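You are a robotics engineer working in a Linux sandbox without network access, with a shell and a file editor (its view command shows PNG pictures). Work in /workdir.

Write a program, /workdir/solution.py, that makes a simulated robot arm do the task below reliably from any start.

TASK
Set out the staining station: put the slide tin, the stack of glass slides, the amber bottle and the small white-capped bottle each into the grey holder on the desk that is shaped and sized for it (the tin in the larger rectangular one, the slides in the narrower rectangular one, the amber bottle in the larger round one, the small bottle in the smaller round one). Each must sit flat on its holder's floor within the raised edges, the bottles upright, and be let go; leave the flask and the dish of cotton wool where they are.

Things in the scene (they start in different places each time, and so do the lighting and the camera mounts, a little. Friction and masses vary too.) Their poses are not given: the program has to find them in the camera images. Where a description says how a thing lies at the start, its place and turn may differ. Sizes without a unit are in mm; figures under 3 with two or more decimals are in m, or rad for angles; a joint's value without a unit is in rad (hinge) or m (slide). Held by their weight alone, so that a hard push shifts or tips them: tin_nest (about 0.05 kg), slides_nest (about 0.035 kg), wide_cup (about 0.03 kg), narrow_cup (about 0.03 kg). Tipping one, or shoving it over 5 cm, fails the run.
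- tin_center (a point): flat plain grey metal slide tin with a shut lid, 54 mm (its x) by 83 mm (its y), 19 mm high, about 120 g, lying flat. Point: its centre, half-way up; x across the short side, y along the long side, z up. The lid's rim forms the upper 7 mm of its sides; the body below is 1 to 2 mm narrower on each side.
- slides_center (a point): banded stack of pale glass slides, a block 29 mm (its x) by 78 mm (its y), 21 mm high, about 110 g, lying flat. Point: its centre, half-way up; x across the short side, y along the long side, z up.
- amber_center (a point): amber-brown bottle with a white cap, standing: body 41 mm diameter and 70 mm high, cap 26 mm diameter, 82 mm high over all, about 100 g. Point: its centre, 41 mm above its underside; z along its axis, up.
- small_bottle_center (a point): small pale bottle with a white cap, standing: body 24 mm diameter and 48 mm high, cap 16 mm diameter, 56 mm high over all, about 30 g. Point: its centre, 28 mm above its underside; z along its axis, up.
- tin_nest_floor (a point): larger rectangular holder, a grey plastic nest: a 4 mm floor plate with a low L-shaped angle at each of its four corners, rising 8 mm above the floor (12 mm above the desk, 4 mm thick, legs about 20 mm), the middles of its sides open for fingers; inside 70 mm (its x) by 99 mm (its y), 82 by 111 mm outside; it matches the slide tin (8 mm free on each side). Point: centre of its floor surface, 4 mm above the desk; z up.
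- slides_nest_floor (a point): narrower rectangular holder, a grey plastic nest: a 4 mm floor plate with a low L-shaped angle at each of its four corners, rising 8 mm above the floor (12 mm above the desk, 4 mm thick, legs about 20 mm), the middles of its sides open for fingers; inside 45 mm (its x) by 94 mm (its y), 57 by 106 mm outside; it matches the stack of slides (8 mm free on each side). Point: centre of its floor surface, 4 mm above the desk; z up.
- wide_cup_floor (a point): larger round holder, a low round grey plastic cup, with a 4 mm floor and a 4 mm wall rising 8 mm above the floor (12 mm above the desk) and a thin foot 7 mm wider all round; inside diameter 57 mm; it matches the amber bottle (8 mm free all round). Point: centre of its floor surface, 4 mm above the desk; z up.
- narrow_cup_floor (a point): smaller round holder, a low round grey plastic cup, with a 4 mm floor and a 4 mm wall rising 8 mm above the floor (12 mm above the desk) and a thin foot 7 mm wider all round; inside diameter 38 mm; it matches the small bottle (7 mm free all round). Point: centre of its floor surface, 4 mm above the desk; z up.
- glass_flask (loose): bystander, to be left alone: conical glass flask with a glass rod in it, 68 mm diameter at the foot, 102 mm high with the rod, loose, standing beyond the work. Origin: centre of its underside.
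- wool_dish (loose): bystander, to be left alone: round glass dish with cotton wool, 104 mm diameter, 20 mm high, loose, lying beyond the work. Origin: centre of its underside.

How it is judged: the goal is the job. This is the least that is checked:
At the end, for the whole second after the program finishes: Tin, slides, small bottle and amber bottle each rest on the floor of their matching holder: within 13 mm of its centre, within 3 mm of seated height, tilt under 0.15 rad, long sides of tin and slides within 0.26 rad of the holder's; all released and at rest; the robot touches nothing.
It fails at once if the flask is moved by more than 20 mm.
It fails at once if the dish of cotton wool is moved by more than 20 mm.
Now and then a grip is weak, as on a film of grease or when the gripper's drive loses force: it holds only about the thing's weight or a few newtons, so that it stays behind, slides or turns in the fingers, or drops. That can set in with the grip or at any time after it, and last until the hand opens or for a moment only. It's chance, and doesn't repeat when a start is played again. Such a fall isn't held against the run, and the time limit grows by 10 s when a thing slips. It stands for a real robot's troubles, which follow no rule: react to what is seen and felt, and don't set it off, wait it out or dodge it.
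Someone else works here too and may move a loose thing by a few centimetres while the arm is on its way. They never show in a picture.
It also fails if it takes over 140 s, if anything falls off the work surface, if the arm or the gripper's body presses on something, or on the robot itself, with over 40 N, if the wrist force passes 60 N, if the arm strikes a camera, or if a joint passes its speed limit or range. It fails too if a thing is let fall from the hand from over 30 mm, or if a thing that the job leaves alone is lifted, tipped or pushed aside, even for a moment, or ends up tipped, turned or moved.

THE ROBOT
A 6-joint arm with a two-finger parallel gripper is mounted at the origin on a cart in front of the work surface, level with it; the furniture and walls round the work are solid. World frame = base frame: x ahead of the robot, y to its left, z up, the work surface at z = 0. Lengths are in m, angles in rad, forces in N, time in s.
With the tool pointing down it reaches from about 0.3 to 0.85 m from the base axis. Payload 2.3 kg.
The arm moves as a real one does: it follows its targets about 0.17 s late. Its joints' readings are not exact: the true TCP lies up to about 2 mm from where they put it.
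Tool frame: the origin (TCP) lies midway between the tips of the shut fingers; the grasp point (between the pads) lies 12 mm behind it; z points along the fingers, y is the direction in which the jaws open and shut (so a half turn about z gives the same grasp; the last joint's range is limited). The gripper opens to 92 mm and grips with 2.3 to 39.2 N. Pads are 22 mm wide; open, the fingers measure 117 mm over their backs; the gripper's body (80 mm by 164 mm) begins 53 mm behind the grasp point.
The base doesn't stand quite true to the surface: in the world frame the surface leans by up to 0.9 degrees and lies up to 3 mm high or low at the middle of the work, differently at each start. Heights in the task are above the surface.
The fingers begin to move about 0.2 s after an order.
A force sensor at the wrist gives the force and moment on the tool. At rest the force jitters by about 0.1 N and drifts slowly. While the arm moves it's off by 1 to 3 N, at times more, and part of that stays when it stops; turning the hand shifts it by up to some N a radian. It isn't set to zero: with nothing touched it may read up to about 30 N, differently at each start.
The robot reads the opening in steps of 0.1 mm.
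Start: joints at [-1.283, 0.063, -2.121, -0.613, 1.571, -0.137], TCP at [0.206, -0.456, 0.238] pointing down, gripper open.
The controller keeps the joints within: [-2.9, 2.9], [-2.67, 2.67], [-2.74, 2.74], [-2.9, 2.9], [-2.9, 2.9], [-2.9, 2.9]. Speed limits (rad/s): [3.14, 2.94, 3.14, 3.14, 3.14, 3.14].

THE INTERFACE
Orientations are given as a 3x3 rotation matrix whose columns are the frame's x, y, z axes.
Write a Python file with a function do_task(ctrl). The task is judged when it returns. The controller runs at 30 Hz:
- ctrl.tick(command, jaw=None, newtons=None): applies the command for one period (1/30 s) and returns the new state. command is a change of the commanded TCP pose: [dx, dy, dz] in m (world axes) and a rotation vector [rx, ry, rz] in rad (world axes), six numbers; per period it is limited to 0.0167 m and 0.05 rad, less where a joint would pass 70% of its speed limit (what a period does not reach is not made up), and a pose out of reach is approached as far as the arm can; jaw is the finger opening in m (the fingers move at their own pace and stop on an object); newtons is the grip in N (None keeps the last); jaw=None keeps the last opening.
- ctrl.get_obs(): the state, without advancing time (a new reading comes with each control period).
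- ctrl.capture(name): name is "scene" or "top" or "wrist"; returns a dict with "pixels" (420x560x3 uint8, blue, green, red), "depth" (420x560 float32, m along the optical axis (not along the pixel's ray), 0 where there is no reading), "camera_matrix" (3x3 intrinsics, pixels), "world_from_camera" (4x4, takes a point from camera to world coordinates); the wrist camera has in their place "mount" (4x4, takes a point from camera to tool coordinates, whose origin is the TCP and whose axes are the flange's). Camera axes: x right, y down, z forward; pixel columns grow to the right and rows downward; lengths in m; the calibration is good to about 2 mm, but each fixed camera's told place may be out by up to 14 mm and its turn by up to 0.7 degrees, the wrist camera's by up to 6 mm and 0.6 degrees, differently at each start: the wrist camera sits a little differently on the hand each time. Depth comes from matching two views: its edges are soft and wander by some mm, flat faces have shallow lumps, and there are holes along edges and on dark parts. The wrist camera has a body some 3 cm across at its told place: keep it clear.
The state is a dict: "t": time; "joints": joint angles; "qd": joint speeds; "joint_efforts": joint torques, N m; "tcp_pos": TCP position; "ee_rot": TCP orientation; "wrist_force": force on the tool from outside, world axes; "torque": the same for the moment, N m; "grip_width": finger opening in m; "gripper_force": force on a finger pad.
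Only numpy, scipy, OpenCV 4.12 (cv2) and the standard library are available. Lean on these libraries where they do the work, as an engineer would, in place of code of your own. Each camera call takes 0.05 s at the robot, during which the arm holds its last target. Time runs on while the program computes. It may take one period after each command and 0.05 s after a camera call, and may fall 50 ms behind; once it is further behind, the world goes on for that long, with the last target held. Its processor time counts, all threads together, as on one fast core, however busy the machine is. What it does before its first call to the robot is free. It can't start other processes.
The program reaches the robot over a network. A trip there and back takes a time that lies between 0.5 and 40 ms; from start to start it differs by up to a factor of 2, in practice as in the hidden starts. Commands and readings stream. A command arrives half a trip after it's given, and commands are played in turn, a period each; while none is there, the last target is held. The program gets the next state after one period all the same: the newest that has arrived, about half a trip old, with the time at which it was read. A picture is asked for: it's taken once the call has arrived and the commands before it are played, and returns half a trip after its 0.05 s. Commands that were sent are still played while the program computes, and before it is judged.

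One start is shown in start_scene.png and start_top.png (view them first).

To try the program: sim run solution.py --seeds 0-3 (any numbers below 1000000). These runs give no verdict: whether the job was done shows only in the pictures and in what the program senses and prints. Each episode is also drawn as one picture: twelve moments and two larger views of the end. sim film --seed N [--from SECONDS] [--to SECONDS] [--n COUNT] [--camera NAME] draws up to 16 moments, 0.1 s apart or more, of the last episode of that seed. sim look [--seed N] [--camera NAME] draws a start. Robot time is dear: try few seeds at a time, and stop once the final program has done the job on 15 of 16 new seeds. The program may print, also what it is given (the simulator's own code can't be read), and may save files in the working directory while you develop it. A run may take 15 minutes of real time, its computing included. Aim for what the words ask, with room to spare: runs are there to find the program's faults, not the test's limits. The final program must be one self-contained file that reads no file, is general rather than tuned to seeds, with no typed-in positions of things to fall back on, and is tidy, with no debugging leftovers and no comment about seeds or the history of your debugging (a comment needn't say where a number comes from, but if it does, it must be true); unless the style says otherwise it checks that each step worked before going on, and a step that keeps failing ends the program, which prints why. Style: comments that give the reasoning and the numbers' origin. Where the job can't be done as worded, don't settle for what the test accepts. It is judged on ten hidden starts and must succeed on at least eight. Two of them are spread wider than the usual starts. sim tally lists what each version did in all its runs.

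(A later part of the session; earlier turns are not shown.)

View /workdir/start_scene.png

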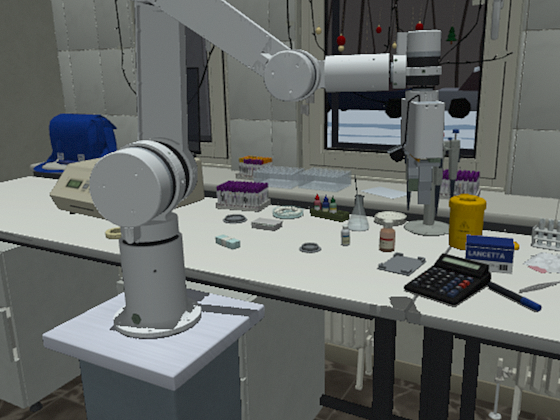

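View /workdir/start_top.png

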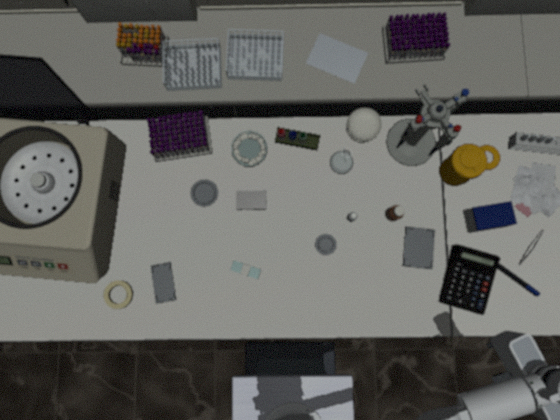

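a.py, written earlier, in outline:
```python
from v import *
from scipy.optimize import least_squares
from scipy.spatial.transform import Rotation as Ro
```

```bash
cd /workdir; cat > solution.py <<'E'
"""Set out the staining station: tin, slides and two bottles, each into its own holder.

All measuring is done in the wrist camera's depth picture: it resolves the 4 mm holder floors
and, unlike colour, does not mind the arm's shadow. Each thing is looked at again just before it
is gripped, watched while it is carried, and checked in its holder afterwards.

Poses are 4x4 matrices in "desk coordinates": world x and y, and the height above the desk.
A thing's frame sits at the centre of its underside, with x along its long side and z up.
Lengths are in m. Sizes of things, holders and hand are the task's unless a comment says otherwise.
"""
from dataclasses import dataclass
from itertools import product

import cv2
import numpy as np
from scipy.ndimage import map_coordinates
from scipy.optimize import least_squares
from scipy.spatial.transform import Rotation

RATE = 30
DOWN = np.diag([1.0, -1.0, -1.0])  # tool pointing down, its camera side (x) facing ahead
FULL_OPEN = 0.092
PAD_DEPTH = 0.012                  # grasp point behind the fingertips
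FLOOR, WALL_TOP = 0.004, 0.012     # of every holder, above the desk
ABOVE_HOLDERS = 0.0145             # between the holders' walls (12 mm) and the lowest thing (19 mm)
GRIP = 15.0                        # N: over ten times the heaviest thing's weight
LOOK_HEIGHT = 0.125                # fingertips clear the flask (102 mm)
CARRY_HEIGHT = 0.022               # clears the holders by 10 mm, so a slip is only a short fall
TRIES = 5                          # per thing

# The arm's contact stiffness measured about 16 N/mm, and it goes on for 0.2 s after a stop:
# touching down at 4 mm/s keeps the force near 13 N at most.
CREEP = 0.004


class Failure(Exception):
    """A step did not work; it may be tried again."""


@dataclass(eq=False)
class Holder:
    name: str
    length: float  # inside; the diameter of a round one
    width: float
    round: bool
    pose: np.ndarray = None  # at the centre of its floor
    misfit: float = np.inf


@dataclass(eq=False)
class Thing:
    name: str
    holder: Holder
    length: float
    width: float
    height: float
    grip_heights: tuple    # of the grasp point above the underside, best first
    cap: float = 0.0       # bottles: cap diameter
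    shoulder: float = 0.0  # bottles: top of the wide part, as measured in the depth picture
    pose: np.ndarray = None
    done: bool = False
    tries: int = 0


def make_things():
    """Low things come first, so that the hand's body need not pass close over placed bottles.

    Flat things are gripped with the fingertips 6 mm above their underside; bottles on the
    straight part of the body, above their middle, so that they hang upright.
    """
    return [
        Thing("tin", Holder("tin nest", 0.099, 0.070, False), 0.083, 0.054, 0.019, (0.018, 0.022)),
        Thing("slides", Holder("slides nest", 0.094, 0.045, False), 0.078, 0.029, 0.021, (0.018, 0.023)),
        Thing("small bottle", Holder("narrow cup", 0.038, 0.038, True), 0.024, 0.024, 0.056,
              (0.030, 0.038), cap=0.016, shoulder=0.046),
        Thing("amber bottle", Holder("wide cup", 0.057, 0.057, True), 0.041, 0.041, 0.082,
              (0.044, 0.052), cap=0.026, shoulder=0.060),
    ]


# ---------------------------------------------------------------- geometry

def frame(position=(0, 0, 0), rotation=np.eye(3)):
    pose = np.eye(4)
    pose[:3, :3], pose[:3, 3] = rotation, position
    return pose


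def turn(axis, angle):
    return Rotation.from_euler(axis, angle).as_matrix()


def apply(pose, points):
    return points @ pose[:3, :3].T.astype(points.dtype) + pose[:3, 3].astype(points.dtype)


def invert(pose):
    return np.linalg.inv(pose)


def raised(pose, lift):
    return frame((0, 0, lift)) @ pose


def tilt(pose):
    """Angle between the frame's z axis and the vertical, whether it points up or down."""
    return np.arccos(min(1.0, abs(pose[2, 2])))


def heading(pose):
    return np.arctan2(pose[1, 0], pose[0, 0])


def apart(a, b):
    return np.linalg.norm(a[:2, 3] - b[:2, 3])


def unit(vector):
    return vector / np.linalg.norm(vector, axis=-1, keepdims=True)


def axes_from(z, x):
    """Rotation with this z axis and its x axis as near to `x` as possible."""
    y = unit(np.cross(z, x))
    return np.column_stack([np.cross(y, unit(z)), y, unit(z)])


def to_vector(tool):
    """Tool pose as x, y, z, yaw, pitch, roll: a straight line in these never takes the yaw
    round the back, where the last joint ends."""
    return np.r_[tool[:3, 3], Rotation.from_matrix(tool[:3, :3] @ DOWN).as_euler("ZYX")]


def to_poses(vectors):
    poses = np.tile(np.eye(4), (len(vectors), 1, 1))
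    poses[:, :3, :3] = Rotation.from_euler("ZYX", vectors[:, 3:]).as_matrix() @ DOWN
    poses[:, :3, 3] = vectors[:, :3]
    return poses


def curve(start, end, share, bulge=(0.0, 0.0)):
    """Pose vectors at the given shares of the way, bowed sideways by `bulge` at the middle."""
    vectors = start + np.outer(share, end - start)
    vectors[:, :2] += np.outer(4 * share * (1 - share), bulge)
    return vectors


def box_surface(low, high, step):
    ticks = [np.linspace(a, b, int(np.ceil((b - a) / step)) + 1) for a, b in zip(low, high)]
    points = np.stack(np.meshgrid(*ticks), -1).reshape(-1, 3)
    return points[(np.isclose(points, low) | np.isclose(points, high)).any(1)]


def thing_hull(thing, step=0.01):
    """Points on the outside of the thing, in its own frame."""
    if not thing.cap:
        half = np.array([thing.length, thing.width]) / 2
        return box_surface((*-half, 0), (*half, thing.height), step)
    rings = [(0, 0), (thing.cap / 2, thing.height)]
    rings += [(thing.width / 2, z) for z in np.linspace(0, thing.shoulder, 4)]
    angles = np.linspace(0, 2 * np.pi, 12, endpoint=False)
    return np.array([(r * np.cos(a), r * np.sin(a), z) for r, z in rings for a in angles])


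def hand_hull(opening, step=0.01):
    """Points on fingers, body (with 4 mm to spare underneath) and camera, in the tool frame."""
    inner, outer = opening / 2, opening / 2 + 0.0125
    return np.vstack([
        box_surface((-0.011, inner, -0.061), (0.011, outer, 0), step),
        box_surface((-0.011, -outer, -0.061), (0.011, -inner, 0), step),
        box_surface((-0.040, -0.082, -0.120), (0.040, 0.082, -0.061), step),
        box_surface((0.055, -0.035, -0.175), (0.102, 0.020, -0.128), 2 * step),
    ])


def wrist_link(tools):
    """For tool poses: whether the arm reaches them, and points along its last link's axis.

    The link lengths were fitted to the robot's own joint and TCP readings. The last link stands
    square to the tool, so it swings down towards the desk when the hand leans towards the base.
    """
    shoulder_height, side_offset, link, hand = 0.277, 0.0683, 0.211, 0.221
    along = tools[:, :3, 2]
    wrist = tools[:, :3, 3] - hand * along
    radius = np.maximum(np.hypot(wrist[:, 0], wrist[:, 1]), side_offset)
    base = np.arctan2(wrist[:, 1], wrist[:, 0]) - np.arcsin(side_offset / radius)
    side = np.column_stack([-np.sin(base), np.cos(base), np.zeros_like(base)])
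    outward = unit(np.cross(along, side))
    joint = wrist - link * outward - side_offset * side
    ahead = joint[:, 0] * np.cos(base) + joint[:, 1] * np.sin(base)
    span = np.hypot(ahead, joint[:, 2] - shoulder_height)
    last_joint = np.arccos(np.clip((outward * tools[:, :3, 0]).sum(1), -1, 1))
    # Upper arm (367 mm) and forearm (319 mm) span 144 mm at the elbow's limit, 686 mm stretched.
    reached = (span > 0.148) & (span < 0.675) & (ahead > 0.08) & (last_joint < 2.3)
    points = [wrist - share * link * outward for share in np.linspace(0, 1, 6)] + [joint]
    return reached, np.stack(points, 1)


# ---------------------------------------------------------------- pictures

def back_project(shot):
    """The depth picture with its speckle removed, and its points in the camera's frame."""
    depth = cv2.medianBlur(shot["depth"], 3)
    k = shot["camera_matrix"].astype(np.float32)
    rows, cols = np.indices(depth.shape, dtype=np.float32)
    return depth, np.dstack([(cols - k[0, 2]) / k[0, 0] * depth, (rows - k[1, 2]) / k[1, 1] * depth, depth])


def plane_height(plane, points):
    return plane[0] * points[..., 0] + plane[1] * points[..., 1] + plane[2]


def fit_plane(points, plane, bands):
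    """Refit z = ax + by + c to the points within ever narrower bands round it."""
    for band in bands:
        near = points[abs(points[:, 2] - plane_height(plane, points)) < band].astype(float)
        if len(near) < 30:
            return None
        plane = np.linalg.lstsq(np.column_stack([near[:, :2], np.ones(len(near))]), near[:, 2], rcond=None)[0]
    return plane


def calibrate_mount(shots):
    """Shift the told camera mount so that the open fingers are seen where they really are.

    What is left is the mount's turn (0.6 degrees), worth 1 mm at 0.1 m beyond the fingers.
    """
    # Measured on this hand: the fingers' faces towards the camera, and the pads' upper ledge.
    face_x, ledge_z = 0.0100, -0.0249
    mount = shots[0]["mount"]
    clouds = [back_project(shot) for shot in shots]
    x, y, z = np.vstack([apply(mount, points[(depth > 0) & (depth < 0.17)]) for depth, points in clouds]).T
    finger = (z > -0.055) & (z < -0.010) & (abs(y) < 0.07)
    counts, edges = np.histogram(x[finger], np.arange(0, 0.02, 0.0005))
    face = np.median(x[finger & (abs(x - edges[counts.argmax()]) < 0.0015)])
    inner = (x < face - 0.004) & (x > face - 0.016)
    pad = inner & (z > -0.018) & (z < -0.008)
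    left, right = np.median(y[pad & (y < 0)]), np.median(y[pad & (y > 0)])
    behind_pad = abs(y - (left + right) / 2) - (right - left) / 2
    ledge = np.median(z[inner & (behind_pad > 0.0008) & (behind_pad < 0.002) & (abs(z - ledge_z) < 0.01)])
    shift = np.array([face_x - face, -(left + right) / 2, ledge_z - ledge])
    if not np.linalg.norm(shift) < 0.013:
        raise Failure("the fingers are not where the wrist camera should see them")
    return frame(shift) @ mount


class View:
    """One wrist picture as points in desk coordinates, with the hand cut out."""

    def __init__(self, shot, state, mount, desk):
        self.matrix = shot["camera_matrix"]
        self.depth, points = back_project(shot)
        points = apply(mount, points)
        x, y, z = abs(points[..., 0]), abs(points[..., 1]) - state["grip_width"] / 2, points[..., 2]
        hand = (z < -0.062) & (x < 0.1) & (y < 0.1) | (z < 0.003) & (x < 0.014) & (y > -0.001) & (y < 0.016)
        hand = cv2.dilate((hand & (self.depth > 0)).astype(np.uint8), np.ones((7, 7))) > 0
        # Pixels on a depth jump (steeper than 80 degrees) hang between the two surfaces.
        jump = cv2.morphologyEx(self.depth, cv2.MORPH_GRADIENT, np.ones((3, 3))) > 0.04 * self.depth
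        tool = frame(state["tcp_pos"], state["ee_rot"])
        self.points = apply(tool, points[(self.depth > 0) & ~hand & ~jump])
        # Fitting the desk in each picture takes out its lean and the camera's together.
        self.desk = fit_plane(self.points[::23], desk, (0.012, 0.005, 0.0025, 0.0015, 0.001))
        if self.desk is None:
            raise Failure("the desk is not in the wrist picture")
        self.points[:, 2] -= plane_height(self.desk, self.points)
        self.tool = raised(tool, -plane_height(self.desk, tool[:3, 3]))
        self.camera = self.tool @ mount
        self.blobs = self._blobs()

    def _blobs(self):
        """Clusters of points that stand above the holders and are small enough to be a thing."""
        points = self.points[(self.points[:, 2] > ABOVE_HOLDERS) & (abs(self.points[:, :2]).max(1) < 1.0)]
        if not len(points):
            return []
        cells = ((points[:, :2] - points[:, :2].min(0)) / 0.002).astype(int)
        grid = np.zeros(cells.max(0) + 1, np.uint8)
        grid[tuple(cells.T)] = 1
        _, labels, stats, _ = cv2.connectedComponentsWithStats(cv2.dilate(grid, np.ones((3, 3))))
        labels = labels[tuple(cells.T)]
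        sizes = np.bincount(labels)
        return [points[labels == i].astype(float) for i in np.flatnonzero(sizes > 60)
                if stats[i, 2:4].max() * 0.002 < 0.12]

    def project(self, points):
        """Pixel (column, row) and depth of points, and whether they are in the picture."""
        local = apply(invert(self.camera), points)
        pixels = (local @ self.matrix.T)[:, :2] / np.maximum(local[:, 2:], 1e-3)
        inside = (local[:, 2] > 0) & (pixels >= 0).all(1) & (pixels < np.array(self.depth.shape[::-1]) - 1).all(1)
        return np.rint(pixels).astype(int), local[:, 2], inside

    def shows(self, points):
        """Whether all these points lie in the picture, clear of the hand's body."""
        pixels, _, inside = self.project(points)
        if not inside.all():
            return False
        seen = self.depth[pixels[:, 1], pixels[:, 0]]
        return not ((seen > 0) & (seen < 0.09)).any()


# ---------------------------------------------------------------- finding things

def fit_box(blob, thing, view, held):
    """Pose and misfit (1 is the limit) of a flat thing, from its top face."""
    plane = fit_plane(blob, (0, 0, np.median(blob[:, 2])), (0.012, 0.004, 0.0025, 0.0015, 0.0012))
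    if plane is None:
        return None, np.inf
    top = blob[abs(blob[:, 2] - plane_height(plane, blob)) < 0.002]
    face = frame(top.mean(0), axes_from(np.array([-plane[0], -plane[1], 1]), view.tool[:3, 0]))
    if not held:  # in the hand, the jaws have set its direction
        _, sides, degrees = cv2.minAreaRect(apply(invert(face), top)[:, :2].astype(np.float32))
        face = face @ frame(rotation=turn("z", np.radians(degrees) + np.pi / 2 * (sides[0] < sides[1])))
    low, high = np.percentile(apply(invert(face), top)[:, :2], (0.5, 99.5), axis=0)
    centre, size = (low + high) / 2, high - low
    shortfall = np.array([thing.length, thing.width]) - size - 0.002  # soft edges cost about 1 mm each
    if held and shortfall[0] > 0.002:  # the hand's body hides the far end: go by the near one
        centre[0] -= shortfall[0] / 2
        shortfall[0] /= 6
    pose = face @ frame((*centre, -thing.height))
    misfit = max(abs(shortfall).max() / 0.007, (1 - len(top) / len(blob)) / 0.55)
    if not held:  # it lies on the desk, or at most on a holder's walls
        misfit = max(misfit, -pose[2, 3] / 0.004, pose[2, 3] / (WALL_TOP + 0.006))
    return pose, misfit


def bottle_distance(points, thing, base, axis):
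    """Signed distance to a bottle made of two cylinders with rounded edges."""
    along = (points - base) @ axis
    out = np.linalg.norm(points - base - np.outer(along, axis), axis=1)

    def cylinder(diameter, height, rounding):
        a = out - (diameter / 2 - 0.0005) + rounding  # curved faces read about 0.5 mm small
        b = abs(along - height / 2) - height / 2 + rounding
        return np.hypot(np.maximum(a, 0), np.maximum(b, 0)) + np.minimum(np.maximum(a, b), 0) - rounding

    return np.minimum(cylinder(thing.width, thing.shoulder, 0.005), cylinder(thing.cap, thing.height, 0.001))


def fit_bottle(blob, thing, view, held):
    """Pose and misfit (1 is the limit) of a bottle that stands, lies or is held."""
    top = np.percentile(blob[:, 2], 98)
    up = np.array([0, 0, 1.0])
    if held:
        guesses = [(apply(thing.pose, up * thing.height / 2), thing.pose[:3, 2])]
        guesses.append((guesses[0][0] + up * (top - apply(thing.pose, thing_hull(thing))[:, 2].max()), guesses[0][1]))
    elif -0.008 < top - thing.height < WALL_TOP + 0.004:
        guesses = [(blob[blob[:, 2] > top - 0.003].mean(0) - up * thing.height / 2, up)]
    elif -0.004 < top - thing.width < WALL_TOP + 0.010:
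        centre, sides, degrees = cv2.minAreaRect(blob[:, :2].astype(np.float32))
        if abs(max(sides) - thing.height) > 0.014:
            return None, np.inf
        axis = turn("z", np.radians(degrees))[:, int(sides[0] < sides[1])]
        guesses = [(np.r_[centre, top - thing.width / 2], sign * axis) for sign in (1, -1)]
    else:
        return None, np.inf

    points = blob[::len(blob) // 400 + 1]
    fits = []
    for centre, axis in guesses:
        across = axes_from(axis, np.array([0.3, 0.5, 0.8]))[:, :2]

        def placed(x):
            direction = unit(axis + across @ x[3:] / 0.03)
            return centre + x[:3] - direction * thing.height / 2, direction

        fit = least_squares(lambda x: bottle_distance(points, thing, *placed(x)), np.zeros(5),
                            loss="soft_l1", f_scale=0.0007, x_scale=0.003, max_nfev=25, ftol=1e-4)
        fits.append((fit.cost, np.mean(abs(fit.fun) > 0.002), *placed(fit.x)))
    _, stray, base, axis = min(fits, key=lambda fit: fit[0])
    standing = axis[2] > 0.8
    pose = frame(base, axes_from(axis, view.tool[:3, 0] if standing else -up))  # lying: y is level
    misfit = stray / 0.25
    if not held:
        lowest = apply(pose, thing_hull(thing))[:, 2].min()
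        misfit = max(misfit, -lowest / 0.007, lowest / (WALL_TOP + 0.004))
    return pose, misfit


def locate(view, thing, within=np.inf, held=False):
    """Best pose and misfit for the thing among the blobs near its last known place."""
    best = (None, 1.0)
    for blob in view.blobs:
        if thing.pose is not None and np.linalg.norm(blob[:, :2].mean(0) - middle(thing)[:2]) > within:
            continue
        pose, misfit = (fit_bottle if thing.cap else fit_box)(blob, thing, view, held)
        if misfit < best[1] and (held or view.shows(apply(pose, thing_hull(thing)))):
            best = (pose, misfit)
    return best


def middle(thing):
    return apply(thing.pose, np.array([0, 0, thing.height / 2]))


def levelled(pose):
    """The same pose without its tilt, if that is small enough to be measuring error."""
    return frame(pose[:3, 3], turn("z", heading(pose))) if pose[2, 2] > np.cos(0.07) else pose


# ---------------------------------------------------------------- finding holders

def holder_relief(holder, x, y):
    """Height of the holder above the desk at points in its own frame."""
    if holder.round:
        out = np.hypot(x, y) - holder.width / 2
        return np.select([out < 0, out < 0.004, out < 0.011], [FLOOR, WALL_TOP, 0.0015], 0.0)
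    a, b = abs(x) - holder.length / 2, abs(y) - holder.width / 2
    out = np.maximum(a, b)
    wall = (out >= 0) & (out < 0.004) & (np.minimum(a, b) > -0.016)
    return np.select([wall, out < 0.006], [WALL_TOP, FLOOR], 0.0)


def holder_support(holder, x, y):
    """The holder's outline with a strip of bare desk round it."""
    if holder.round:
        return np.hypot(x, y) < holder.width / 2 + 0.016
    return (abs(x) < holder.length / 2 + 0.013) & (abs(y) < holder.width / 2 + 0.013)


def low_points(view):
    """Points at holder height, leaving out the soft edges of taller things."""
    points = view.points[(view.points[:, 2] > -0.004) & (abs(view.points[:, :2]).max(1) < 1.0)]
    cells = ((points[:, :2] - points[:, :2].min(0)) / 0.002).astype(int)
    tall = np.zeros(cells.max(0) + 1, np.uint8)
    tall[tuple(cells[(points[:, 2] > ABOVE_HOLDERS) & (points[:, 2] < 0.1)].T)] = 1
    near_tall = cv2.dilate(tall, np.ones((5, 5)))[tuple(cells.T)] > 0
    return points[(points[:, 2] < ABOVE_HOLDERS) & ~near_tall]


def search_holder(points, holder, angles, coverage):
    """Rough (x, y, angle) at which the holder's relief best matches a plan view of the points."""
    cell, half = 0.003, 26
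    origin = points[:, :2].min(0) - half * cell
    cells = np.rint((points[:, :2] - origin) / cell).astype(int)
    shape = cells.max(0) + half + 1
    index = np.ravel_multi_index(cells.T, shape)
    count = np.bincount(index, minlength=shape.prod()).reshape(shape)
    total = np.bincount(index, points[:, 2], shape.prod()).reshape(shape)
    seen = (count > 0).astype(np.float32)
    height = (total / np.maximum(count, 1)).astype(np.float32)
    height = seen * cv2.blur(height, (3, 3)) / np.maximum(cv2.blur(seen, (3, 3)), 0.01)
    u, v = np.mgrid[-half:half + 1, -half:half + 1] * cell

    def correlate(image, kernel):
        return cv2.filter2D(image, -1, kernel.astype(np.float32), borderType=cv2.BORDER_CONSTANT)

    best = (np.inf, None)
    for angle in angles:
        x, y = u * np.cos(angle) + v * np.sin(angle), v * np.cos(angle) - u * np.sin(angle)
        support = holder_support(holder, x, y)
        relief = cv2.blur(holder_relief(holder, x, y), (3, 3)) * support
        expected = correlate(seen, relief ** 2)
        error = correlate(height ** 2, support) - 2 * correlate(height, relief) + expected
        score = np.where(expected > coverage * (relief ** 2).sum(), error / np.maximum(expected, 1e-9), np.inf)
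        at = np.unravel_index(score.argmin(), shape)
        if score[at] < best[0]:
            best = (score[at], np.r_[origin + np.array(at) * cell, angle])
    return best[1]


def fit_holder(view, holder, anywhere=False):
    """Pose and misfit (1 is the limit) of a holder. Near its known place it may be half hidden."""
    points = low_points(view)
    if anywhere:
        angles, coverage = np.arange(0, np.pi, np.pi / 16), 0.8
    else:
        points = points[np.linalg.norm(points[:, :2] - holder.pose[:2, 3], axis=1) < 0.11]
        angles, coverage = heading(holder.pose) + np.array([0, -0.2, 0.2]), 0.15
    guess = search_holder(points, holder, [0.0] if holder.round else angles, coverage) if len(points) > 200 else None
    if guess is None:
        return None, np.inf

    # The relief on a 1 mm grid, blurred as the depth picture is: by about 1.5 pixels.
    blur = 1.5 * view.camera[2, 3] / view.matrix[0, 0]
    relief = cv2.GaussianBlur(holder_relief(holder, *np.mgrid[-90:91, -90:91] * 0.001), (0, 0), blur / 0.001)

    def local(x):
        return (points[:, :2] - x[:2]) @ turn("z", x[2])[:2, :2]

    def model(x):
        return map_coordinates(relief, local(x).T / 0.001 + 90, order=1)

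    points = points[holder_support(holder, *local(guess).T)].astype(float)
    points = points[::len(points) // 4000 + 1]
    fit = least_squares(lambda x: model(x) - points[:, 2], guess, loss="soft_l1", f_scale=0.001,
                        x_scale=(0.001, 0.001, 0.02), max_nfev=25, ftol=1e-4)
    unexplained = np.sum(fit.fun ** 2) / np.sum(model(fit.x) ** 2)
    return frame((*fit.x[:2], FLOOR), turn("z", fit.x[2])), unexplained / 0.12


def seated(thing):
    """Whether the thing stands flat on its holder's floor, inside the walls."""
    holder = thing.holder
    local = invert(holder.pose) @ thing.pose
    foot = thing_hull(thing)
    x, y, _ = apply(local, foot[foot[:, 2] == 0]).T
    if holder.round:
        over = np.hypot(x, y).max() - holder.width / 2
    else:
        over = max(abs(x).max() - holder.length / 2, abs(y).max() - holder.width / 2)
    # One edge on a wall would lift the centre by 4 mm; the outline is good to about 1.5 mm.
    return over < 0.0015 and abs(local[2, 3]) < 0.002 and local[2, 2] > np.cos(0.08)


# ---------------------------------------------------------------- obstacles

class HeightMap:
    """Height of whatever stands on the desk, kept up to date from every picture."""
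    CELL = 0.004
    ORIGIN = np.array([0.1, -0.8])
    SHAPE = (250, 400)

    def __init__(self):
        self.height = np.zeros(self.SHAPE, np.float32)
        self.xy = np.stack(np.indices(self.SHAPE), -1) * self.CELL + self.ORIGIN

    @classmethod
    def cells(cls, points):
        index = np.rint((points[..., :2] - cls.ORIGIN) / cls.CELL).astype(int)
        return np.clip(index[..., 0], 0, cls.SHAPE[0] - 1), np.clip(index[..., 1], 0, cls.SHAPE[1] - 1)

    def add(self, points):
        np.maximum.at(self.height, self.cells(points), points[:, 2].astype(np.float32))

    def update(self, view):
        """Forget what the camera now sees through, then add what it sees."""
        rows, cols = np.nonzero(self.height)
        pixels, depth, inside = view.project(np.column_stack([self.xy[rows, cols], self.height[rows, cols]]))
        nearest = cv2.erode(view.depth, np.ones((5, 5)))[pixels[inside, 1], pixels[inside, 0]]
        gone = np.flatnonzero(inside)[nearest > depth[inside] + 0.004]
        self.height[rows[gone], cols[gone]] = 0
        self.add(view.points[view.points[:, 2] > 0.003])

    def footprint(self, thing):
        """Cells under the thing, and 8 mm round it for soft edges and measuring error."""
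        mask = np.zeros(self.SHAPE, np.uint8)
        rows, cols = self.cells(apply(thing.pose, thing_hull(thing)))
        cv2.fillConvexPoly(mask, cv2.convexHull(np.column_stack([cols, rows]).astype(np.int32)), 1)
        return cv2.dilate(mask, np.ones((5, 5))) > 0

    def erase(self, thing):
        self.height[self.footprint(thing)] = 0

    def obstacles(self, holders, without=None):
        """The map with the holders drawn in at their true height, and one thing left out."""
        height = self.height.copy()
        if without is not None:
            height[self.footprint(without)] = 0
        for holder in holders:
            row, col = self.cells(holder.pose[:3, 3])
            near = np.s_[max(row - 20, 0):row + 21, max(col - 20, 0):col + 21]
            x, y = np.moveaxis((self.xy[near] - holder.pose[:2, 3]) @ holder.pose[:2, :2], -1, 0)
            height[near] = np.maximum(height[near], holder_relief(holder, x, y))
        return Obstacles(height)


class Obstacles:
    """Clearance queries against a height map, with a sideways margin."""

    def __init__(self, height):
        self.height, self.grown = height, {}

    def overlap(self, points, margin):
        """How far the points must rise to be above everything within the margin."""
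        size = 2 * round(margin / HeightMap.CELL) + 1
        if size not in self.grown:
            disc = cv2.getStructuringElement(cv2.MORPH_ELLIPSE, (size, size)) if size > 3 else np.ones((3, 3))
            self.grown[size] = cv2.dilate(self.height, disc)
        return (self.grown[size][HeightMap.cells(points)] - points[..., 2]).max()

    def lift_needed(self, tools, hull, margin):
        """The same for the hand's hull and the arm's last link at all these tool poses."""
        reached, link = wrist_link(tools)
        if not reached.all():
            return np.inf
        link_radius = 0.055  # on the safe side of what the scene picture shows
        points = hull @ tools[:, :3, :3].transpose(0, 2, 1) + tools[:, None, :3, 3]
        return max(self.overlap(points, margin), self.overlap(link, link_radius) + link_radius)

    def room(self, tool, hull):
        """The widest sideways margin with which the hand fits at this pose; 0 if it does not."""
        room = 0.0
        for margin in (0.004, 0.008, 0.016):
            if self.lift_needed(tool[None], hull, margin) > -0.001:
                break
            room = margin
        return room


# ---------------------------------------------------------------- motion

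class Arm:
    """Smooth tool motion in desk coordinates."""

    def __init__(self, ctrl):
        self.ctrl = ctrl
        self.state = ctrl.get_obs()
        self.target = self.measured()  # world coordinates
        self.desk = np.zeros(3)        # plane from the latest picture

    def measured(self):
        return frame(self.state["tcp_pos"], self.state["ee_rot"])

    @property
    def pose(self):
        return raised(self.target, -plane_height(self.desk, self.target[:3, 3]))

    @property
    def opening(self):
        return self.state["grip_width"]

    def step(self, target, jaw=None, newtons=None):
        spin = cv2.Rodrigues(target[:3, :3] @ self.target[:3, :3].T)[0].ravel()
        self.state = self.ctrl.tick(np.r_[target[:3, 3] - self.target[:3, 3], spin], jaw, newtons)
        self.target = target

    def wait(self, seconds):
        for _ in range(round(seconds * RATE)):
            self.step(self.target)

    def settle(self):
        """Wait out the lag; if the arm has stopped short of its target, take it from there."""
        self.wait(0.3)
        for _ in range(RATE):
            before = self.state["tcp_pos"]
            self.wait(2 / RATE)
            if np.linalg.norm(self.state["tcp_pos"] - before) < 0.0002 and abs(self.state["qd"]).max() < 0.02:
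                break
        error = invert(self.target) @ self.measured()
        if np.linalg.norm(error[:3, 3]) > 0.004 or np.linalg.norm(cv2.Rodrigues(error[:3, :3])[0]) > 0.02:
            self.target = self.measured()

    def move(self, tool, speed=0.17, bulge=(0.0, 0.0), alarm=None):
        """Minimum-jerk move at this mean speed. Returns False if `alarm` cut it short."""
        start, end = to_vector(self.pose), to_vector(tool)
        length = np.linalg.norm(np.diff(curve(start, end, np.linspace(0, 1, 9), bulge)[:, :3], axis=0), axis=1).sum()
        angle = np.linalg.norm(end[3:] - start[3:])
        # Peak speed is 1.9 times the mean, so 0.7 rad/s stays within 0.05 rad a period.
        # The square roots hold the acceleration to 0.5 m/s2 and 3 rad/s2.
        seconds = max(length / speed, angle / 0.7, np.sqrt(5.8 * length / 0.5), np.sqrt(5.8 * angle / 3), 0.1)
        t = np.linspace(0, 1, int(np.ceil(seconds * RATE)) + 1)[1:]
        vectors = curve(start, end, t ** 3 * (10 - 15 * t + 6 * t ** 2), bulge)
        vectors[:, 2] += plane_height(self.desk, vectors)
        for target in to_poses(vectors):
            self.step(target)
            if alarm and alarm():
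                return False
        return True

    def touch_alarm(self, newtons):
        """An alarm for being pushed up. The sensor's zero drifts, so it is taken here and now."""
        zero = self.state["wrist_force"][2]
        return lambda: self.state["wrist_force"][2] - zero > newtons

    def back_off(self, lift):
        """Pull the target, which runs ahead of the arm, back to just above where the arm is."""
        gap = self.state["tcp_pos"][2] + lift - self.target[2, 3]
        for _ in range(2):
            self.step(raised(self.target, np.clip(gap / 2, 0, 0.016)))

    def lower(self, tool, speed):
        """Go down to a pose that should be free; returns False, having backed off, on a touch."""
        touched = self.touch_alarm(5.0)  # above the sensor's 3 N error in motion
        if self.move(tool, speed, alarm=touched):
            for _ in range(round(0.3 * RATE)):
                self.step(self.target)
                if touched():
                    break
            else:
                return True
        self.back_off(0.002)
        self.wait(0.3)
        return False

    def creep(self, distance):
        """Feel the way down by at most this distance; returns whether something was touched."""
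        touched = self.touch_alarm(1.5)
        for _ in range(round(distance / CREEP * RATE)):
            self.step(raised(self.target, -CREEP / RATE))
            if touched():
                self.back_off(0.0)
                return True
        return False

    def start_jaw(self, opening):
        self.step(self.target, jaw=opening, newtons=GRIP)

    def jaw(self, opening):
        """Move the fingers and wait until they have stopped."""
        self.start_jaw(opening)
        self.wait(0.3)
        for _ in range(20):
            before = self.opening
            self.wait(0.1)
            if abs(self.opening - before) < 0.00025:
                break


class SlipWatch:
    """Alarm for a carried thing leaving its place in the hand, by feel and by sight.

    The force sensor cannot tell: in motion its error exceeds the things' weight.
    """

    def __init__(self, arm, view, thing):
        self.arm, self.opening, self.ticks = arm, arm.opening, 0
        blob = min(view.blobs, key=lambda blob: np.linalg.norm(blob[:, :2].mean(0) - middle(thing)[:2]))
        pixels, _, inside = view.project(blob[::len(blob) // 500 + 1])
        self.pixels = pixels[inside, 1], pixels[inside, 0]
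        self.depth = view.depth[self.pixels]

    def __call__(self):
        self.ticks += 1
        if self.opening - self.arm.opening > 0.002:
            return True
        if self.ticks % 8:  # each picture holds the arm's target for 0.05 s, so not too often
            return False
        depth = self.arm.ctrl.capture("wrist")["depth"][self.pixels]
        return np.mean(abs(depth - self.depth)[depth > 0] > 0.004) > 0.3


# ---------------------------------------------------------------- the job

@dataclass
class Plan:
    pick: np.ndarray    # tool pose
    grasp: np.ndarray   # tool pose in the thing's frame
    target: np.ndarray  # where the thing is to stand
    room: float


def pick_opening(thing):
    return min(FULL_OPEN, thing.width + 0.026)


def release_opening(thing):
    return thing.width + 0.014


def swing(tool):
    """How far the hand is turned from facing away from the base."""
    return abs(to_vector(tool)[3] - np.arctan2(tool[1, 3], tool[0, 3]))


def spins(thing):
    """Turns about its own z axis that leave the thing as it was."""
    count = 12 if thing.cap else 2
    return [frame(rotation=turn("z", 2 * np.pi * i / count)) for i in range(count)]


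def grasps(thing):
    """Ways to hold the thing across its width, best first: (cost, its pose, tool in its frame)."""
    if thing.cap and tilt(thing.pose) > 0.6:
        # A fallen bottle is stood up by sharing the quarter turn between pick and set-down.
        poses = [thing.pose, thing.pose @ frame(rotation=turn("z", np.pi))]
        pitches = [sign * angle for angle in (0.8, 0.95, 1.1, 1.2) for sign in (1, -1)]
        heights = (thing.grip_heights[0], thing.grip_heights[1])
    else:
        # Leaning the hand a little swings its wide body away from a tall neighbour.
        poses = [thing.pose @ spin for spin in spins(thing)]
        pitches, heights = (0.0, 0.3, -0.3), thing.grip_heights
    options = []
    for pose, pitch, height in product(poses, pitches, heights):
        grasp = frame((0, 0, height), turn("y", pitch) @ DOWN) @ frame((0, 0, PAD_DEPTH))
        tool = pose @ grasp
        if tool[2, 2] < -0.55 and swing(tool) < 2.2:
            options.append((0.3 * swing(tool) + 3 * abs(pitch) + 100 * (height - heights[0]), pose, grasp))
    return sorted(options, key=lambda option: option[0])


class Job:
    def __init__(self, ctrl):
        self.ctrl = ctrl
        self.arm = Arm(ctrl)
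        self.things = make_things()
        self.map = HeightMap()
        self.mount = calibrate_mount([ctrl.capture("wrist") for _ in range(2)])
        # The top camera is only good for the tall scenery; the hand waits short of x = 0.33.
        shot = ctrl.capture("top")
        depth, points = back_project(shot)
        points = apply(shot["world_from_camera"], points[depth > 0])
        self.map.add(points[(points[:, 2] > 0.11) & (points[:, 0] > 0.33)])

    def say(self, text):
        print(f"{self.arm.state['t']:5.1f} s  {text}")

    def obstacles(self, without=None):
        return self.map.obstacles([t.holder for t in self.things if t.holder.pose is not None], without)

    def look(self, update_map=True):
        self.arm.settle()
        shot = self.ctrl.capture("wrist")
        view = View(shot, self.ctrl.get_obs(), self.mount, self.arm.desk)
        self.arm.desk = view.desk
        if update_map:
            self.map.update(view)
        return view

    # ---- getting about

    def travel(self, goal, hull=None, speed=0.17, alarm=None):
        """Go to a tool pose by the lowest, shortest arc that clears everything on the way."""
        if hull is None:
            hull = hand_hull(FULL_OPEN, 0.025)
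        obstacles = self.obstacles()
        start, end = to_vector(self.arm.pose), to_vector(goal)
        across = np.array([start[1] - end[1], end[0] - start[0]])
        across /= max(np.linalg.norm(across), 1e-6)
        shares = np.linspace(0, 1, 25)
        best = (np.inf, 0.0, 0.0)
        for bow in (0, 0.04, -0.04, 0.08, -0.08, 0.12, -0.12, 0.16, -0.16):
            tools = to_poses(curve(start, end, shares, bow * across))
            lift = max(0.0, obstacles.lift_needed(tools, hull, 0.028) + 0.008)
            best = min(best, (4 * lift + abs(bow), lift, bow))
            if best[0] <= abs(bow):
                break
        cost, lift, bow = best
        if not np.isfinite(cost):
            raise Failure("no way there within the arm's reach")
        if lift < 0.002:
            return self.arm.move(goal, speed, bow * across, alarm)
        return (self.arm.move(raised(self.arm.pose, lift), speed, alarm=alarm)
                and self.arm.move(raised(goal, lift), speed, bow * across, alarm)
                and self.arm.move(goal, speed, alarm=alarm))

    def rise(self, height=LOOK_HEIGHT):
        """Straight up, out from between the things."""
        if self.arm.pose[2, 3] < height:
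            self.arm.move(raised(self.arm.pose, height - self.arm.pose[2, 3]))

    def look_at(self, point, yaw):
        """Picture of a place from 50 mm behind it, where the fingers do not hide it."""
        obstacles, hull = self.obstacles(), hand_hull(FULL_OPEN, 0.025)
        for lift, back in product((0, 0.04, 0.08, 0.15), (0.05, 0.025, 0)):
            tool = frame((*point[:2], LOOK_HEIGHT + lift), turn("z", yaw) @ DOWN) @ frame((-back, 0, 0))
            if obstacles.lift_needed(tool[None], hull, 0.028) < -0.008:
                self.travel(tool)
                return self.look()
        raise Failure("no free place to look from")

    # ---- finding

    def survey_views(self):
        """Pictures from 0.28 m up, each covering about 0.45 by 0.7 m, that tile the arm's reach."""
        self.rise()
        side = 1 if self.arm.pose[1, 3] > 0 else -1
        for x, y in ((0.50, 0.17), (0.50, -0.17), (0.61, -0.12), (0.61, 0.12), (0.40, 0.25), (0.40, -0.25)):
            self.travel(frame((x, side * y, 0.28), DOWN))
            yield self.look()

    def survey(self):
        misfits = {thing: 1.0 for thing in self.things}
        for count, view in enumerate(self.survey_views(), 1):
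            for thing in self.things:
                pose, misfit = locate(view, thing)
                if misfit < misfits[thing]:
                    thing.pose, misfits[thing] = levelled(pose), misfit
                holder = thing.holder
                if holder.misfit > 0.5:
                    pose, misfit = fit_holder(view, holder, anywhere=True)
                    if misfit < min(1.0, holder.misfit):
                        holder.pose, holder.misfit = pose, misfit
            missing = [item.name for thing in self.things for item in (thing, thing.holder) if item.pose is None]
            if not missing and count >= 2:
                return
        raise Failure("could not find: " + ", ".join(missing))

    def refresh(self, view, thing, within):
        """Update the thing's pose from this picture; returns whether it was seen."""
        pose, _ = locate(view, thing, within)
        if pose is not None:
            thing.pose = levelled(pose)
        return pose is not None

    def refresh_holder(self, view, holder):
        pose, misfit = fit_holder(view, holder)
        if misfit < 1:
            holder.pose = pose
        return misfit < 1

    def find(self, thing, yaw):
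        """Close picture of the thing, searching the desk if it is no longer where it was."""
        view = self.look_at(middle(thing), yaw)
        if self.refresh(view, thing, 0.15):
            return view
        self.say(f"{thing.name}: not where it was, searching")
        for view in self.survey_views():
            if self.refresh(view, thing, np.inf):
                x, y, _ = middle(thing)
                view = self.look_at((x, y), np.arctan2(y, x))
                if self.refresh(view, thing, 0.1):
                    return view
        raise Failure("it is nowhere to be seen in a pose that can be gripped")

    # ---- planning

    def target_in_holder(self, thing, grasp, obstacles):
        """The turn of the thing in its holder that leaves the hand most room: (room, pose)."""
        hull = hand_hull(release_opening(thing))
        targets = [thing.holder.pose @ spin for spin in spins(thing)]
        best = (0.0, None)
        for target in sorted(targets, key=lambda target: swing(target @ grasp)):
            if swing(target @ grasp) < 2.2 and best[0] < 0.016:
                room = obstacles.room(target @ grasp, hull)
                if room > best[0]:
                    best = (room, target)
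        return best

    def plan(self, thing):
        """The best grasp with room for the hand at both ends, or None."""
        obstacles, hull = self.obstacles(without=thing), hand_hull(pick_opening(thing))
        if obstacles.overlap(apply(thing.holder.pose, thing_hull(thing)), 0.004) > ABOVE_HOLDERS:
            return None  # another thing lies in its holder
        best, best_cost = None, np.inf
        for cost, pose, grasp in grasps(thing):
            if cost >= best_cost:
                break
            room = obstacles.room(pose @ grasp, hull)
            if room:
                room_there, target = self.target_in_holder(thing, grasp, obstacles)
                room = min(room, room_there)
                cost += {0.016: 0, 0.008: 0.6, 0.004: 2, 0: np.inf}[room]
                if cost < best_cost:
                    best, best_cost = Plan(pose @ grasp, grasp, target, room), cost
        return best

    def next_thing(self):
        """The first thing with ample room, as moving it may free the others; else the roomiest."""
        options = []
        for thing in self.things:
            if not thing.done:
                plan = self.plan(thing)
                if plan and plan.room >= 0.008 and tilt(plan.grasp) < 0.1:
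                    return thing, plan
                options.append((thing, plan))
        return max(options, key=lambda option: (option[1].room if option[1] else 0, -option[0].tries))

    # ---- handling

    def pick(self, thing):
        """Hover, look again in case the thing was moved, go down and grip. Returns the plan."""
        self.arm.start_jaw(pick_opening(thing))
        for _ in range(4):
            plan = self.plan(thing)
            if plan is None:
                raise Failure("no room for the hand round it or its holder")
            before = thing.pose @ frame((0, 0, thing.height / 2))
            top = apply(thing.pose, thing_hull(thing))[:, 2].max()
            self.travel(raised(plan.pick, top + 0.022 - plan.pick[2, 3]), hand_hull(pick_opening(thing), 0.025))
            if not self.refresh(self.look(), thing, 0.08):
                raise Failure("it was not to be seen from just above")
            if np.linalg.norm(middle(thing) - before[:3, 3]) < 0.005:
                # Keep to the planned grasp, shifted to where the thing has just been measured.
                picks = [pose @ grasp for _, pose, grasp in grasps(thing) if np.allclose(grasp, plan.grasp)]
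                picks = [pick for pick in picks if np.trace(pick[:3, :3].T @ plan.pick[:3, :3]) > 2.97]
                if picks:
                    plan.pick = picks[0]
                    break
        else:
            raise Failure("it keeps moving")
        self.arm.move(raised(plan.pick, self.arm.pose[2, 3] - plan.pick[2, 3]))
        if not self.arm.lower(plan.pick, 0.05):
            raise Failure("the fingers met something on the way down")
        self.arm.jaw(0.0)
        if abs(self.arm.opening - thing.width) > 0.005:
            width = self.arm.opening
            self.arm.jaw(pick_opening(thing))
            raise Failure(f"the fingers closed to {1000 * width:.0f} mm")
        self.map.erase(thing)
        return plan

    def in_hand(self, thing, grasp):
        """Look at the held thing: the picture and the grasp as it really is (None if not seen)."""
        view = self.look(update_map=False)
        thing.pose = view.tool @ invert(grasp)
        pose, _ = locate(view, thing, 0.06, held=True)
        if pose is None or self.arm.opening < 0.008:
            return view, None
        if thing.cap:  # its turn about its own axis means nothing: keep the grasp's
            pose = frame(pose[:3, 3], axes_from(pose[:3, 2], thing.pose[:3, 0]))
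        thing.pose = pose
        return view, invert(pose) @ view.tool

    def check_grasp(self, thing, grasp):
        """Raise unless the thing still sits in the hand as gripped; returns picture and grasp."""
        view, seen = self.in_hand(thing, grasp)
        if seen is None:
            raise Slip(grasp)
        change = invert(grasp) @ seen
        if np.linalg.norm(seen[:3, 3] - grasp[:3, 3]) > 0.005 or change[2, 2] < np.cos(0.1):
            raise Slip(seen)
        return view, frame(seen[:3, 3], grasp[:3, :3])

    def load_hull(self, thing, grasp):
        return np.vstack([hand_hull(thing.width, 0.025), apply(invert(grasp), thing_hull(thing, 0.025))])

    def carry(self, thing, plan):
        """Lift the thing and bring it over its holder; returns the tool pose that seats it."""
        lowest = apply(thing.pose, thing_hull(thing))[:, 2].min()
        self.arm.move(raised(self.arm.pose, max(CARRY_HEIGHT - lowest, 0.012)), 0.05)
        view, grasp = self.check_grasp(thing, plan.grasp)
        target = plan.target
        for _ in range(3):
            hover = raised(target @ grasp, CARRY_HEIGHT - FLOOR)
            if not self.travel(hover, self.load_hull(thing, grasp), 0.11, SlipWatch(self.arm, view, thing)):
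                raise Slip(grasp)
            view, grasp = self.check_grasp(thing, grasp)
            before = thing.holder.pose
            # A leaning hand sees little of the holder; then its last measurement has to do.
            if not self.refresh_holder(view, thing.holder) and tilt(grasp) < 0.1:
                self.say(f"{thing.holder.name}: not made out from above, going by its last place")
            spin = invert(before) @ target
            target = frame(thing.holder.pose[:3, 3], (before if thing.cap else thing.holder.pose)[:3, :3]) @ spin
            if apart(before, thing.holder.pose) < 0.008:
                break
        return target @ grasp

    def set_down(self, tool, opening):
        """Lower the held thing until it is felt to stand, and let go."""
        self.arm.move(raised(tool, self.arm.pose[2, 3] - tool[2, 3]), 0.05)
        # The height is known to about 1 mm; the last 2.5 mm, and as much beyond, are felt.
        if self.arm.lower(raised(tool, 0.0025), 0.03):
            self.arm.creep(0.006)
        else:
            self.arm.creep(0.004)
        self.arm.jaw(opening)

    def free_spot(self, thing, grasp):
        """Tool pose that stands the held thing on the nearest bare piece of desk."""
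        obstacles, hull = self.obstacles(), hand_hull(release_opening(thing))
        rest = thing.pose[:3, :3]
        if tilt(thing.pose) < 0.9:
            rest = turn("z", heading(thing.pose))
        body = thing_hull(thing) @ rest.T
        for distance, angle in [(0, 0), *product((0.025, 0.05, 0.08, 0.12), np.arange(8) * np.pi / 4)]:
            xy = thing.pose[:2, 3] + distance * np.array([np.cos(angle), np.sin(angle)])
            spot = frame((*xy, -body[:, 2].min()), rest)
            bare = obstacles.overlap(apply(spot, thing_hull(thing)), 0.012) < 0.002
            if bare and obstacles.room(spot @ grasp, hull):
                return spot
        return raised(thing.pose, -apply(thing.pose, thing_hull(thing))[:, 2].min())

    def recover(self, thing, grasp):
        """After a slip the grip is not to be trusted: put the thing down, to be gripped anew."""
        _, seen = self.in_hand(thing, grasp)
        if self.arm.opening > 0.008:
            grasp = grasp if seen is None else seen
            if apply(thing.pose, thing_hull(thing))[:, 2].min() > 0.003:
                spot = self.free_spot(thing, grasp)
                tool = spot @ grasp
                self.arm.move(raised(tool, max(self.arm.pose[2, 3] - tool[2, 3], 0.003)), 0.08)
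                self.set_down(tool, pick_opening(thing))
                thing.pose = spot
        self.arm.jaw(pick_opening(thing))

    def inspect(self, thing, yaw):
        """Find the thing and note whether it is in its holder."""
        view = self.find(thing, yaw)
        if apart(thing.pose, thing.holder.pose) < 0.06:
            self.refresh_holder(view, thing.holder)
        thing.done = seated(thing)

    def attempt(self, thing, plan):
        x, y, _ = middle(thing)
        self.inspect(thing, to_vector(plan.pick)[3] if plan else np.arctan2(y, x))
        if thing.done:
            return
        plan = self.pick(thing)
        try:
            tool = self.carry(thing, plan)
        except Slip as slip:
            self.recover(thing, slip.grasp)
            raise Failure("it slipped in the hand") from None
        self.set_down(tool, release_opening(thing))
        thing.pose = plan.target
        self.rise(thing.height + 0.035)
        self.inspect(thing, to_vector(tool)[3])
        if not thing.done:
            raise Failure("it does not sit in its holder")

    def final_check(self):
        """A last look over the desk; whatever is not seen in its holder is inspected again."""
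        unseen = set(self.things)
        for count, view in enumerate(self.survey_views(), 1):
            for thing in list(unseen):
                pose, _ = locate(view, thing, 0.02)
                if pose is not None and apart(pose, thing.pose) < 0.009 and abs(pose[2, 3] - FLOOR) < 0.003:
                    unseen.remove(thing)
            if not unseen or count == 2:
                break
        for thing in unseen:
            x, y, _ = middle(thing)
            self.inspect(thing, np.arctan2(y, x))

    def run(self):
        self.survey()
        while not all(thing.done for thing in self.things):
            thing, plan = self.next_thing()
            thing.tries += 1
            try:
                self.attempt(thing, plan)
                self.say(f"{thing.name}: seated, {1000 * apart(thing.pose, thing.holder.pose):.1f} mm off centre")
            except Failure as failure:
                self.say(f"{thing.name}: {failure}")
                self.rise()
                if thing.tries >= TRIES:
                    raise Failure(f"{thing.name} failed {TRIES} times, lastly because {failure}") from None
            if all(thing.done for thing in self.things):
                self.final_check()
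        self.say("all four things are in their holders")


class Slip(Exception):
    """The held thing has moved in the hand; carries the best guess of the grasp."""

    def __init__(self, grasp):
        super().__init__()
        self.grasp = grasp


def do_task(ctrl):
    try:
        Job(ctrl).run()
    except Failure as failure:
        print(f"Stopped: {failure}")
E
cat > off.py <<'E'
import pickle,glob,time,numpy as np
import solution as S
np.set_printoptions(suppress=True,precision=1,linewidth=150)
for f in sorted(glob.glob('data/[pq]_*')):
    d=pickle.load(open(f,'rb'));mount=S.calibrate_mount(d['w'][:2]);print(f,(mount-d['w'][0]['mount'])[:3,3]*1000)
    out={}
    for j,c in enumerate(d['w']):
        t=time.process_time();v=S.View(c,c['obs'],mount,np.zeros(3));t1=time.process_time()
        for th in S.make_things():
            p,m=S.locate(v,th)
            if p is not None: out.setdefault(th.name,[]).append((j,p[:3,3]*1000,round(np.degrees(S.heading(p))%180,1),round(S.tilt(p),3),round(m,2)))
        t2=time.process_time()
        for th in S.make_things():
            p,m=S.fit_holder(v,th.holder,True)
            if m<2.5: out.setdefault(th.holder.name,[]).append((j,p[:3,3]*1000,round(np.degrees(S.heading(p))%180,1),round(m,2)))
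        if j==0:print('t',t1-t,t2-t1,time.process_time()-t2)
    for k in sorted(out):
        for r in out[k]:print('  ',k,*r)
E
OMP_NUM_THREADS=1 OPENBLAS_NUM_THREADS=1 python3 off.py
```

```text
data/p_17992222523.pkl [-2.   0.4  3.5]
t 0.033208251999999994 0.04007270399999996 0.562915075
   amber bottle 0 [449.8  -9.4  -1.1] 0.0 0.056 0.31
   amber bottle 1 [447.8  -8.6  -1.2] 180.0 0.039 0.28
   amber bottle 3 [449.8 -11.9  -1. ] 85.9 0.053 0.29
   narrow cup 0 [ 637.8 -153.8    4. ] 22.5 2.28
   narrow cup 3 [664.3  87.    4. ] 175.6 0.71
   slides 0 [414.7 110.6  -1. ] 57.4 0.002 0.26
   slides 1 [413.6 111.5  -1. ] 57.2 0.012 0.24
   slides 2 [415.9 113.1  -0.9] 58.7 0.006 0.65
   slides 3 [415.1 109.1  -0.9] 58.0 0.004 0.22
   slides nest 0 [556.7 -37.7   4. ] 168.0 0.33
   slides nest 1 [555.6 -39.3   4. ] 167.9 0.44
   slides nest 2 [556.1 -39.6   4. ] 168.0 0.37
   slides nest 3 [557.1 -41.1   4. ] 168.0 0.23
   slides nest 4 [556.8 -39.1   4. ] 168.0 0.17
   slides nest 5 [559.4 -38.6   4. ] 167.9 0.31
   small bottle 0 [ 501.3 -228.3   -0.4] 180.0 0.024 0.11
   small bottle 5 [ 503.1 -231.5   -0.2] 94.2 0.061 0.13
   tin nest 0 [ 627.6 -167.5    4. ] 2.2 0.19
   tin nest 2 [555.4 -52.8   4. ] 168.2 1.9
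   tin nest 4 [ 627.7 -168.9    4. ] 2.5 0.23
   tin nest 5 [ 629.9 -168.1    4. ] 2.5 0.23
   wide cup 0 [ 628.2 -171.1    4. ] 4.3 2.02
   wide cup 1 [383.2 302.5   4. ] 0.4 0.57
data/p_17992222525.pkl [ 3.2 -0.5 -0. ]
t 0.026507045999999868 0.034340139000000214 0.5548077039999995
   amber bottle 1 [622.6  -7.9  -0.8] 179.9 0.043 0.24
   amber bottle 3 [624.5  -6.2  -0.6] 86.0 0.056 0.25
   amber bottle 4 [628.1  -9.1  -0.1] 179.9 0.083 0.26
   narrow cup 0 [ 502.7 -208.9    4. ] 10.2 0.48
   narrow cup 1 [397.2 223.9   4. ] 0.3 2.43
   narrow cup 4 [ 501.6 -208.9    4. ] 177.4 0.7
   narrow cup 5 [ 502.9 -208.1    4. ] 5.7 0.43
   slides 1 [608.  261.6  -0.9] 24.0 0.009 0.23
   slides nest 0 [536.5 -59.1   4. ] 164.1 0.31
   slides nest 1 [533.9 -61.8   4. ] 163.9 0.49
   slides nest 2 [432.8 220.1   4. ] 165.6 1.71
   slides nest 3 [536.1 -60.4   4. ] 164.0 0.26
   slides nest 4 [535.3 -59.8   4. ] 163.9 0.23
   slides nest 5 [536.6 -58.2   4. ] 164.3 0.3
   small bottle 0 [ 584.  -161.7   -0.1] 180.0 0.024 0.06
   small bottle 4 [ 581.3 -160.    -0.2] 180.0 0.038 0.09
   small bottle 5 [ 581.6 -159.7   -0.1] 94.0 0.063 0.12
   tin 0 [ 558.2 -296.5    0.3] 91.7 0.001 0.37
   tin nest 1 [433.7 231.7   4. ] 165.2 0.21
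   tin nest 2 [433.9 232.6   4. ] 165.5 0.17
   tin nest 4 [435.3 234.3   4. ] 165.4 0.32
   wide cup 0 [556. 159.   4.] 171.1 0.82
   wide cup 1 [553.7 156.9   4. ] 178.2 0.52
   wide cup 2 [553.5 157.5   4. ] 179.6 0.44
   wide cup 4 [555.1 158.8   4. ] 178.5 0.6
data/p_17992222533.pkl [0.9 4.5 1.9]
t 0.02241879699999938 0.030078969999999927 0.6456519480000003
   amber bottle 0 [ 590.1 -320.4   -0.7] 180.0 0.042 0.23
   narrow cup 1 [358.7 239.8   4. ] 4.2 0.64
   narrow cup 2 [359.4 239.2   4. ] 2.6 0.63
   slides 1 [494.  238.5  -0.9] 168.2 0.007 0.24
   slides 2 [494.2 238.4  -0.9] 168.0 0.006 0.24
   slides 4 [494.9 238.4  -0.9] 168.7 0.001 0.23
   slides nest 0 [548.4 138.5   4. ] 15.3 1.66
   slides nest 1 [549.3 137.5   4. ] 15.7 1.66
   slides nest 2 [544.  160.4   4. ] 15.2 1.7
   slides nest 3 [548.3 135.6   4. ] 15.3 1.71
   slides nest 4 [544.2 161.4   4. ] 14.7 1.47
   slides nest 5 [ 677.3 -168.2    4. ] 176.7 0.36
   small bottle 0 [427.4 -63.6  -0.2] 180.0 0.054 0.12
   small bottle 1 [428.3 -63.7  -0.4] 0.0 0.05 0.14
   small bottle 3 [428.  -64.5  -0.2] 85.9 0.054 0.11
   small bottle 4 [428.3 -64.1  -0.3] 180.0 0.049 0.13
   small bottle 5 [430.8 -64.6  -0.6] 94.1 0.04 0.15
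   tin 0 [563.5 -38.2   0.3] 32.4 0.001 0.25
   tin 1 [563.7 -39.1   0.3] 33.0 0.005 0.36
   tin 3 [564.3 -39.9   0.3] 32.7 0.003 0.53
   tin 4 [564.3 -38.6   0.3] 32.8 0.001 0.39
   tin 5 [565.8 -40.3   0.3] 32.6 0.001 0.52
   tin nest 0 [545.7 151.    4. ] 15.3 0.36
   tin nest 1 [545.5 148.6   4. ] 15.4 0.19
   tin nest 2 [545.8 148.3   4. ] 15.1 0.16
   tin nest 3 [546.3 148.2   4. ] 15.4 0.16
   tin nest 4 [545.9 149.8   4. ] 15.0 0.22
   wide cup 0 [ 499.5 -200.     4. ] 175.6 0.43
   wide cup 4 [ 499.8 -200.4    4. ] 177.2 0.63
   wide cup 5 [ 501.5 -200.2    4. ] 178.1 0.41
data/q_17992225000.pkl [0.9 4.5 2. ]
t 0.027988894000001707 0.042239203999999475 0.6701653879999991
   amber bottle 0 [ 590.4 -319.8   -1. ] 180.0 0.033 0.24
   narrow cup 0 [359.1 241.    4. ] 162.9 1.04
   narrow cup 1 [358.4 240.1   4. ] 19.0 0.63
   narrow cup 4 [359.7 240.1   4. ] 170.7 0.78
   narrow cup 5 [359.  240.5   4. ] 7.2 0.7
   slides 1 [493.8 239.1  -0.9] 168.1 0.007 0.23
   slides 4 [494.  238.6  -0.9] 167.1 0.004 0.24
   slides 5 [494.9 238.5  -1. ] 169.7 0.016 0.26
   slides nest 0 [ 674.9 -167.4    4. ] 177.2 0.35
   slides nest 1 [548.8 137.8   4. ] 15.1 1.53
   slides nest 4 [540.9 160.3   4. ] 15.6 1.14
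   slides nest 5 [550.  138.3   4. ] 15.2 1.58
   small bottle 0 [428.4 -63.2  -0.5] 180.0 0.038 0.13
   small bottle 1 [427.1 -63.3  -0.6] 0.0 0.05 0.17
   small bottle 2 [427.4 -64.2  -0.1] 0.1 0.071 0.14
   small bottle 3 [428.2 -64.1  -0.1] 0.1 0.066 0.13
   small bottle 4 [426.1 -63.3   0.1] 0.1 0.089 0.14
   small bottle 5 [429.  -64.2  -0.4] 4.9 0.025 0.11
   tin 0 [563.6 -37.8   0.1] 32.1 0.001 0.34
   tin 1 [564.1 -38.9   0.3] 33.4 0.005 0.54
   tin nest 0 [544.9 151.1   4. ] 15.3 0.39
   tin nest 1 [545.2 149.    4. ] 15.3 0.23
   tin nest 2 [544.7 150.2   4. ] 17.7 1.06
   tin nest 4 [546.1 149.8   4. ] 15.4 0.2
   tin nest 5 [545.  150.1   4. ] 15.2 0.25
   wide cup 0 [ 499.1 -199.2    4. ] 17.1 0.47
   wide cup 1 [ 498.5 -200.4    4. ] 171.2 0.75
   wide cup 4 [ 499.7 -200.7    4. ] 2.1 0.67
data/q_17992225002.pkl [ 3.2 -0.5  0.2]
t 0.02387317699999869 0.033295792000000546 0.5595424619999996
   amber bottle 0 [625.   -5.3  -0.7] 179.9 0.051 0.25
   amber bottle 1 [623.1  -7.3  -0.7] 179.9 0.061 0.27
   narrow cup 0 [ 502.5 -208.5    4. ] 0.8 0.54
   narrow cup 1 [ 500.2 -210.9    4. ] 165.0 0.88
   narrow cup 4 [ 501.8 -210.     4. ] 179.0 0.82
   slides 1 [608.3 261.6  -0.9] 26.0 0.003 0.21
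   slides nest 0 [536.2 -58.6   4. ] 164.2 0.26
   slides nest 1 [533.5 -61.8   4. ] 164.0 0.44
   slides nest 4 [535.7 -60.9   4. ] 164.1 0.25
   slides nest 5 [534.3 -60.4   4. ] 164.2 0.32
   small bottle 0 [ 583.  -158.3    0. ] 0.0 0.049 0.08
   tin 0 [ 557.7 -296.4    0.4] 93.2 0.004 0.3
   tin nest 0 [436.1 235.4   4. ] 165.8 0.41
   tin nest 1 [433.2 232.4   4. ] 165.5 0.26
   tin nest 4 [435.8 233.4   4. ] 165.6 0.32
   tin nest 5 [433.7 233.5   4. ] 165.4 0.39
   wide cup 0 [555.8 159.3   4. ] 167.4 0.96
   wide cup 1 [553.2 156.9   4. ] 170.1 0.51
   wide cup 4 [555.2 157.9   4. ] 173.4 0.7
   wide cup 5 [553.4 158.1   4. ] 1.8 0.67
```

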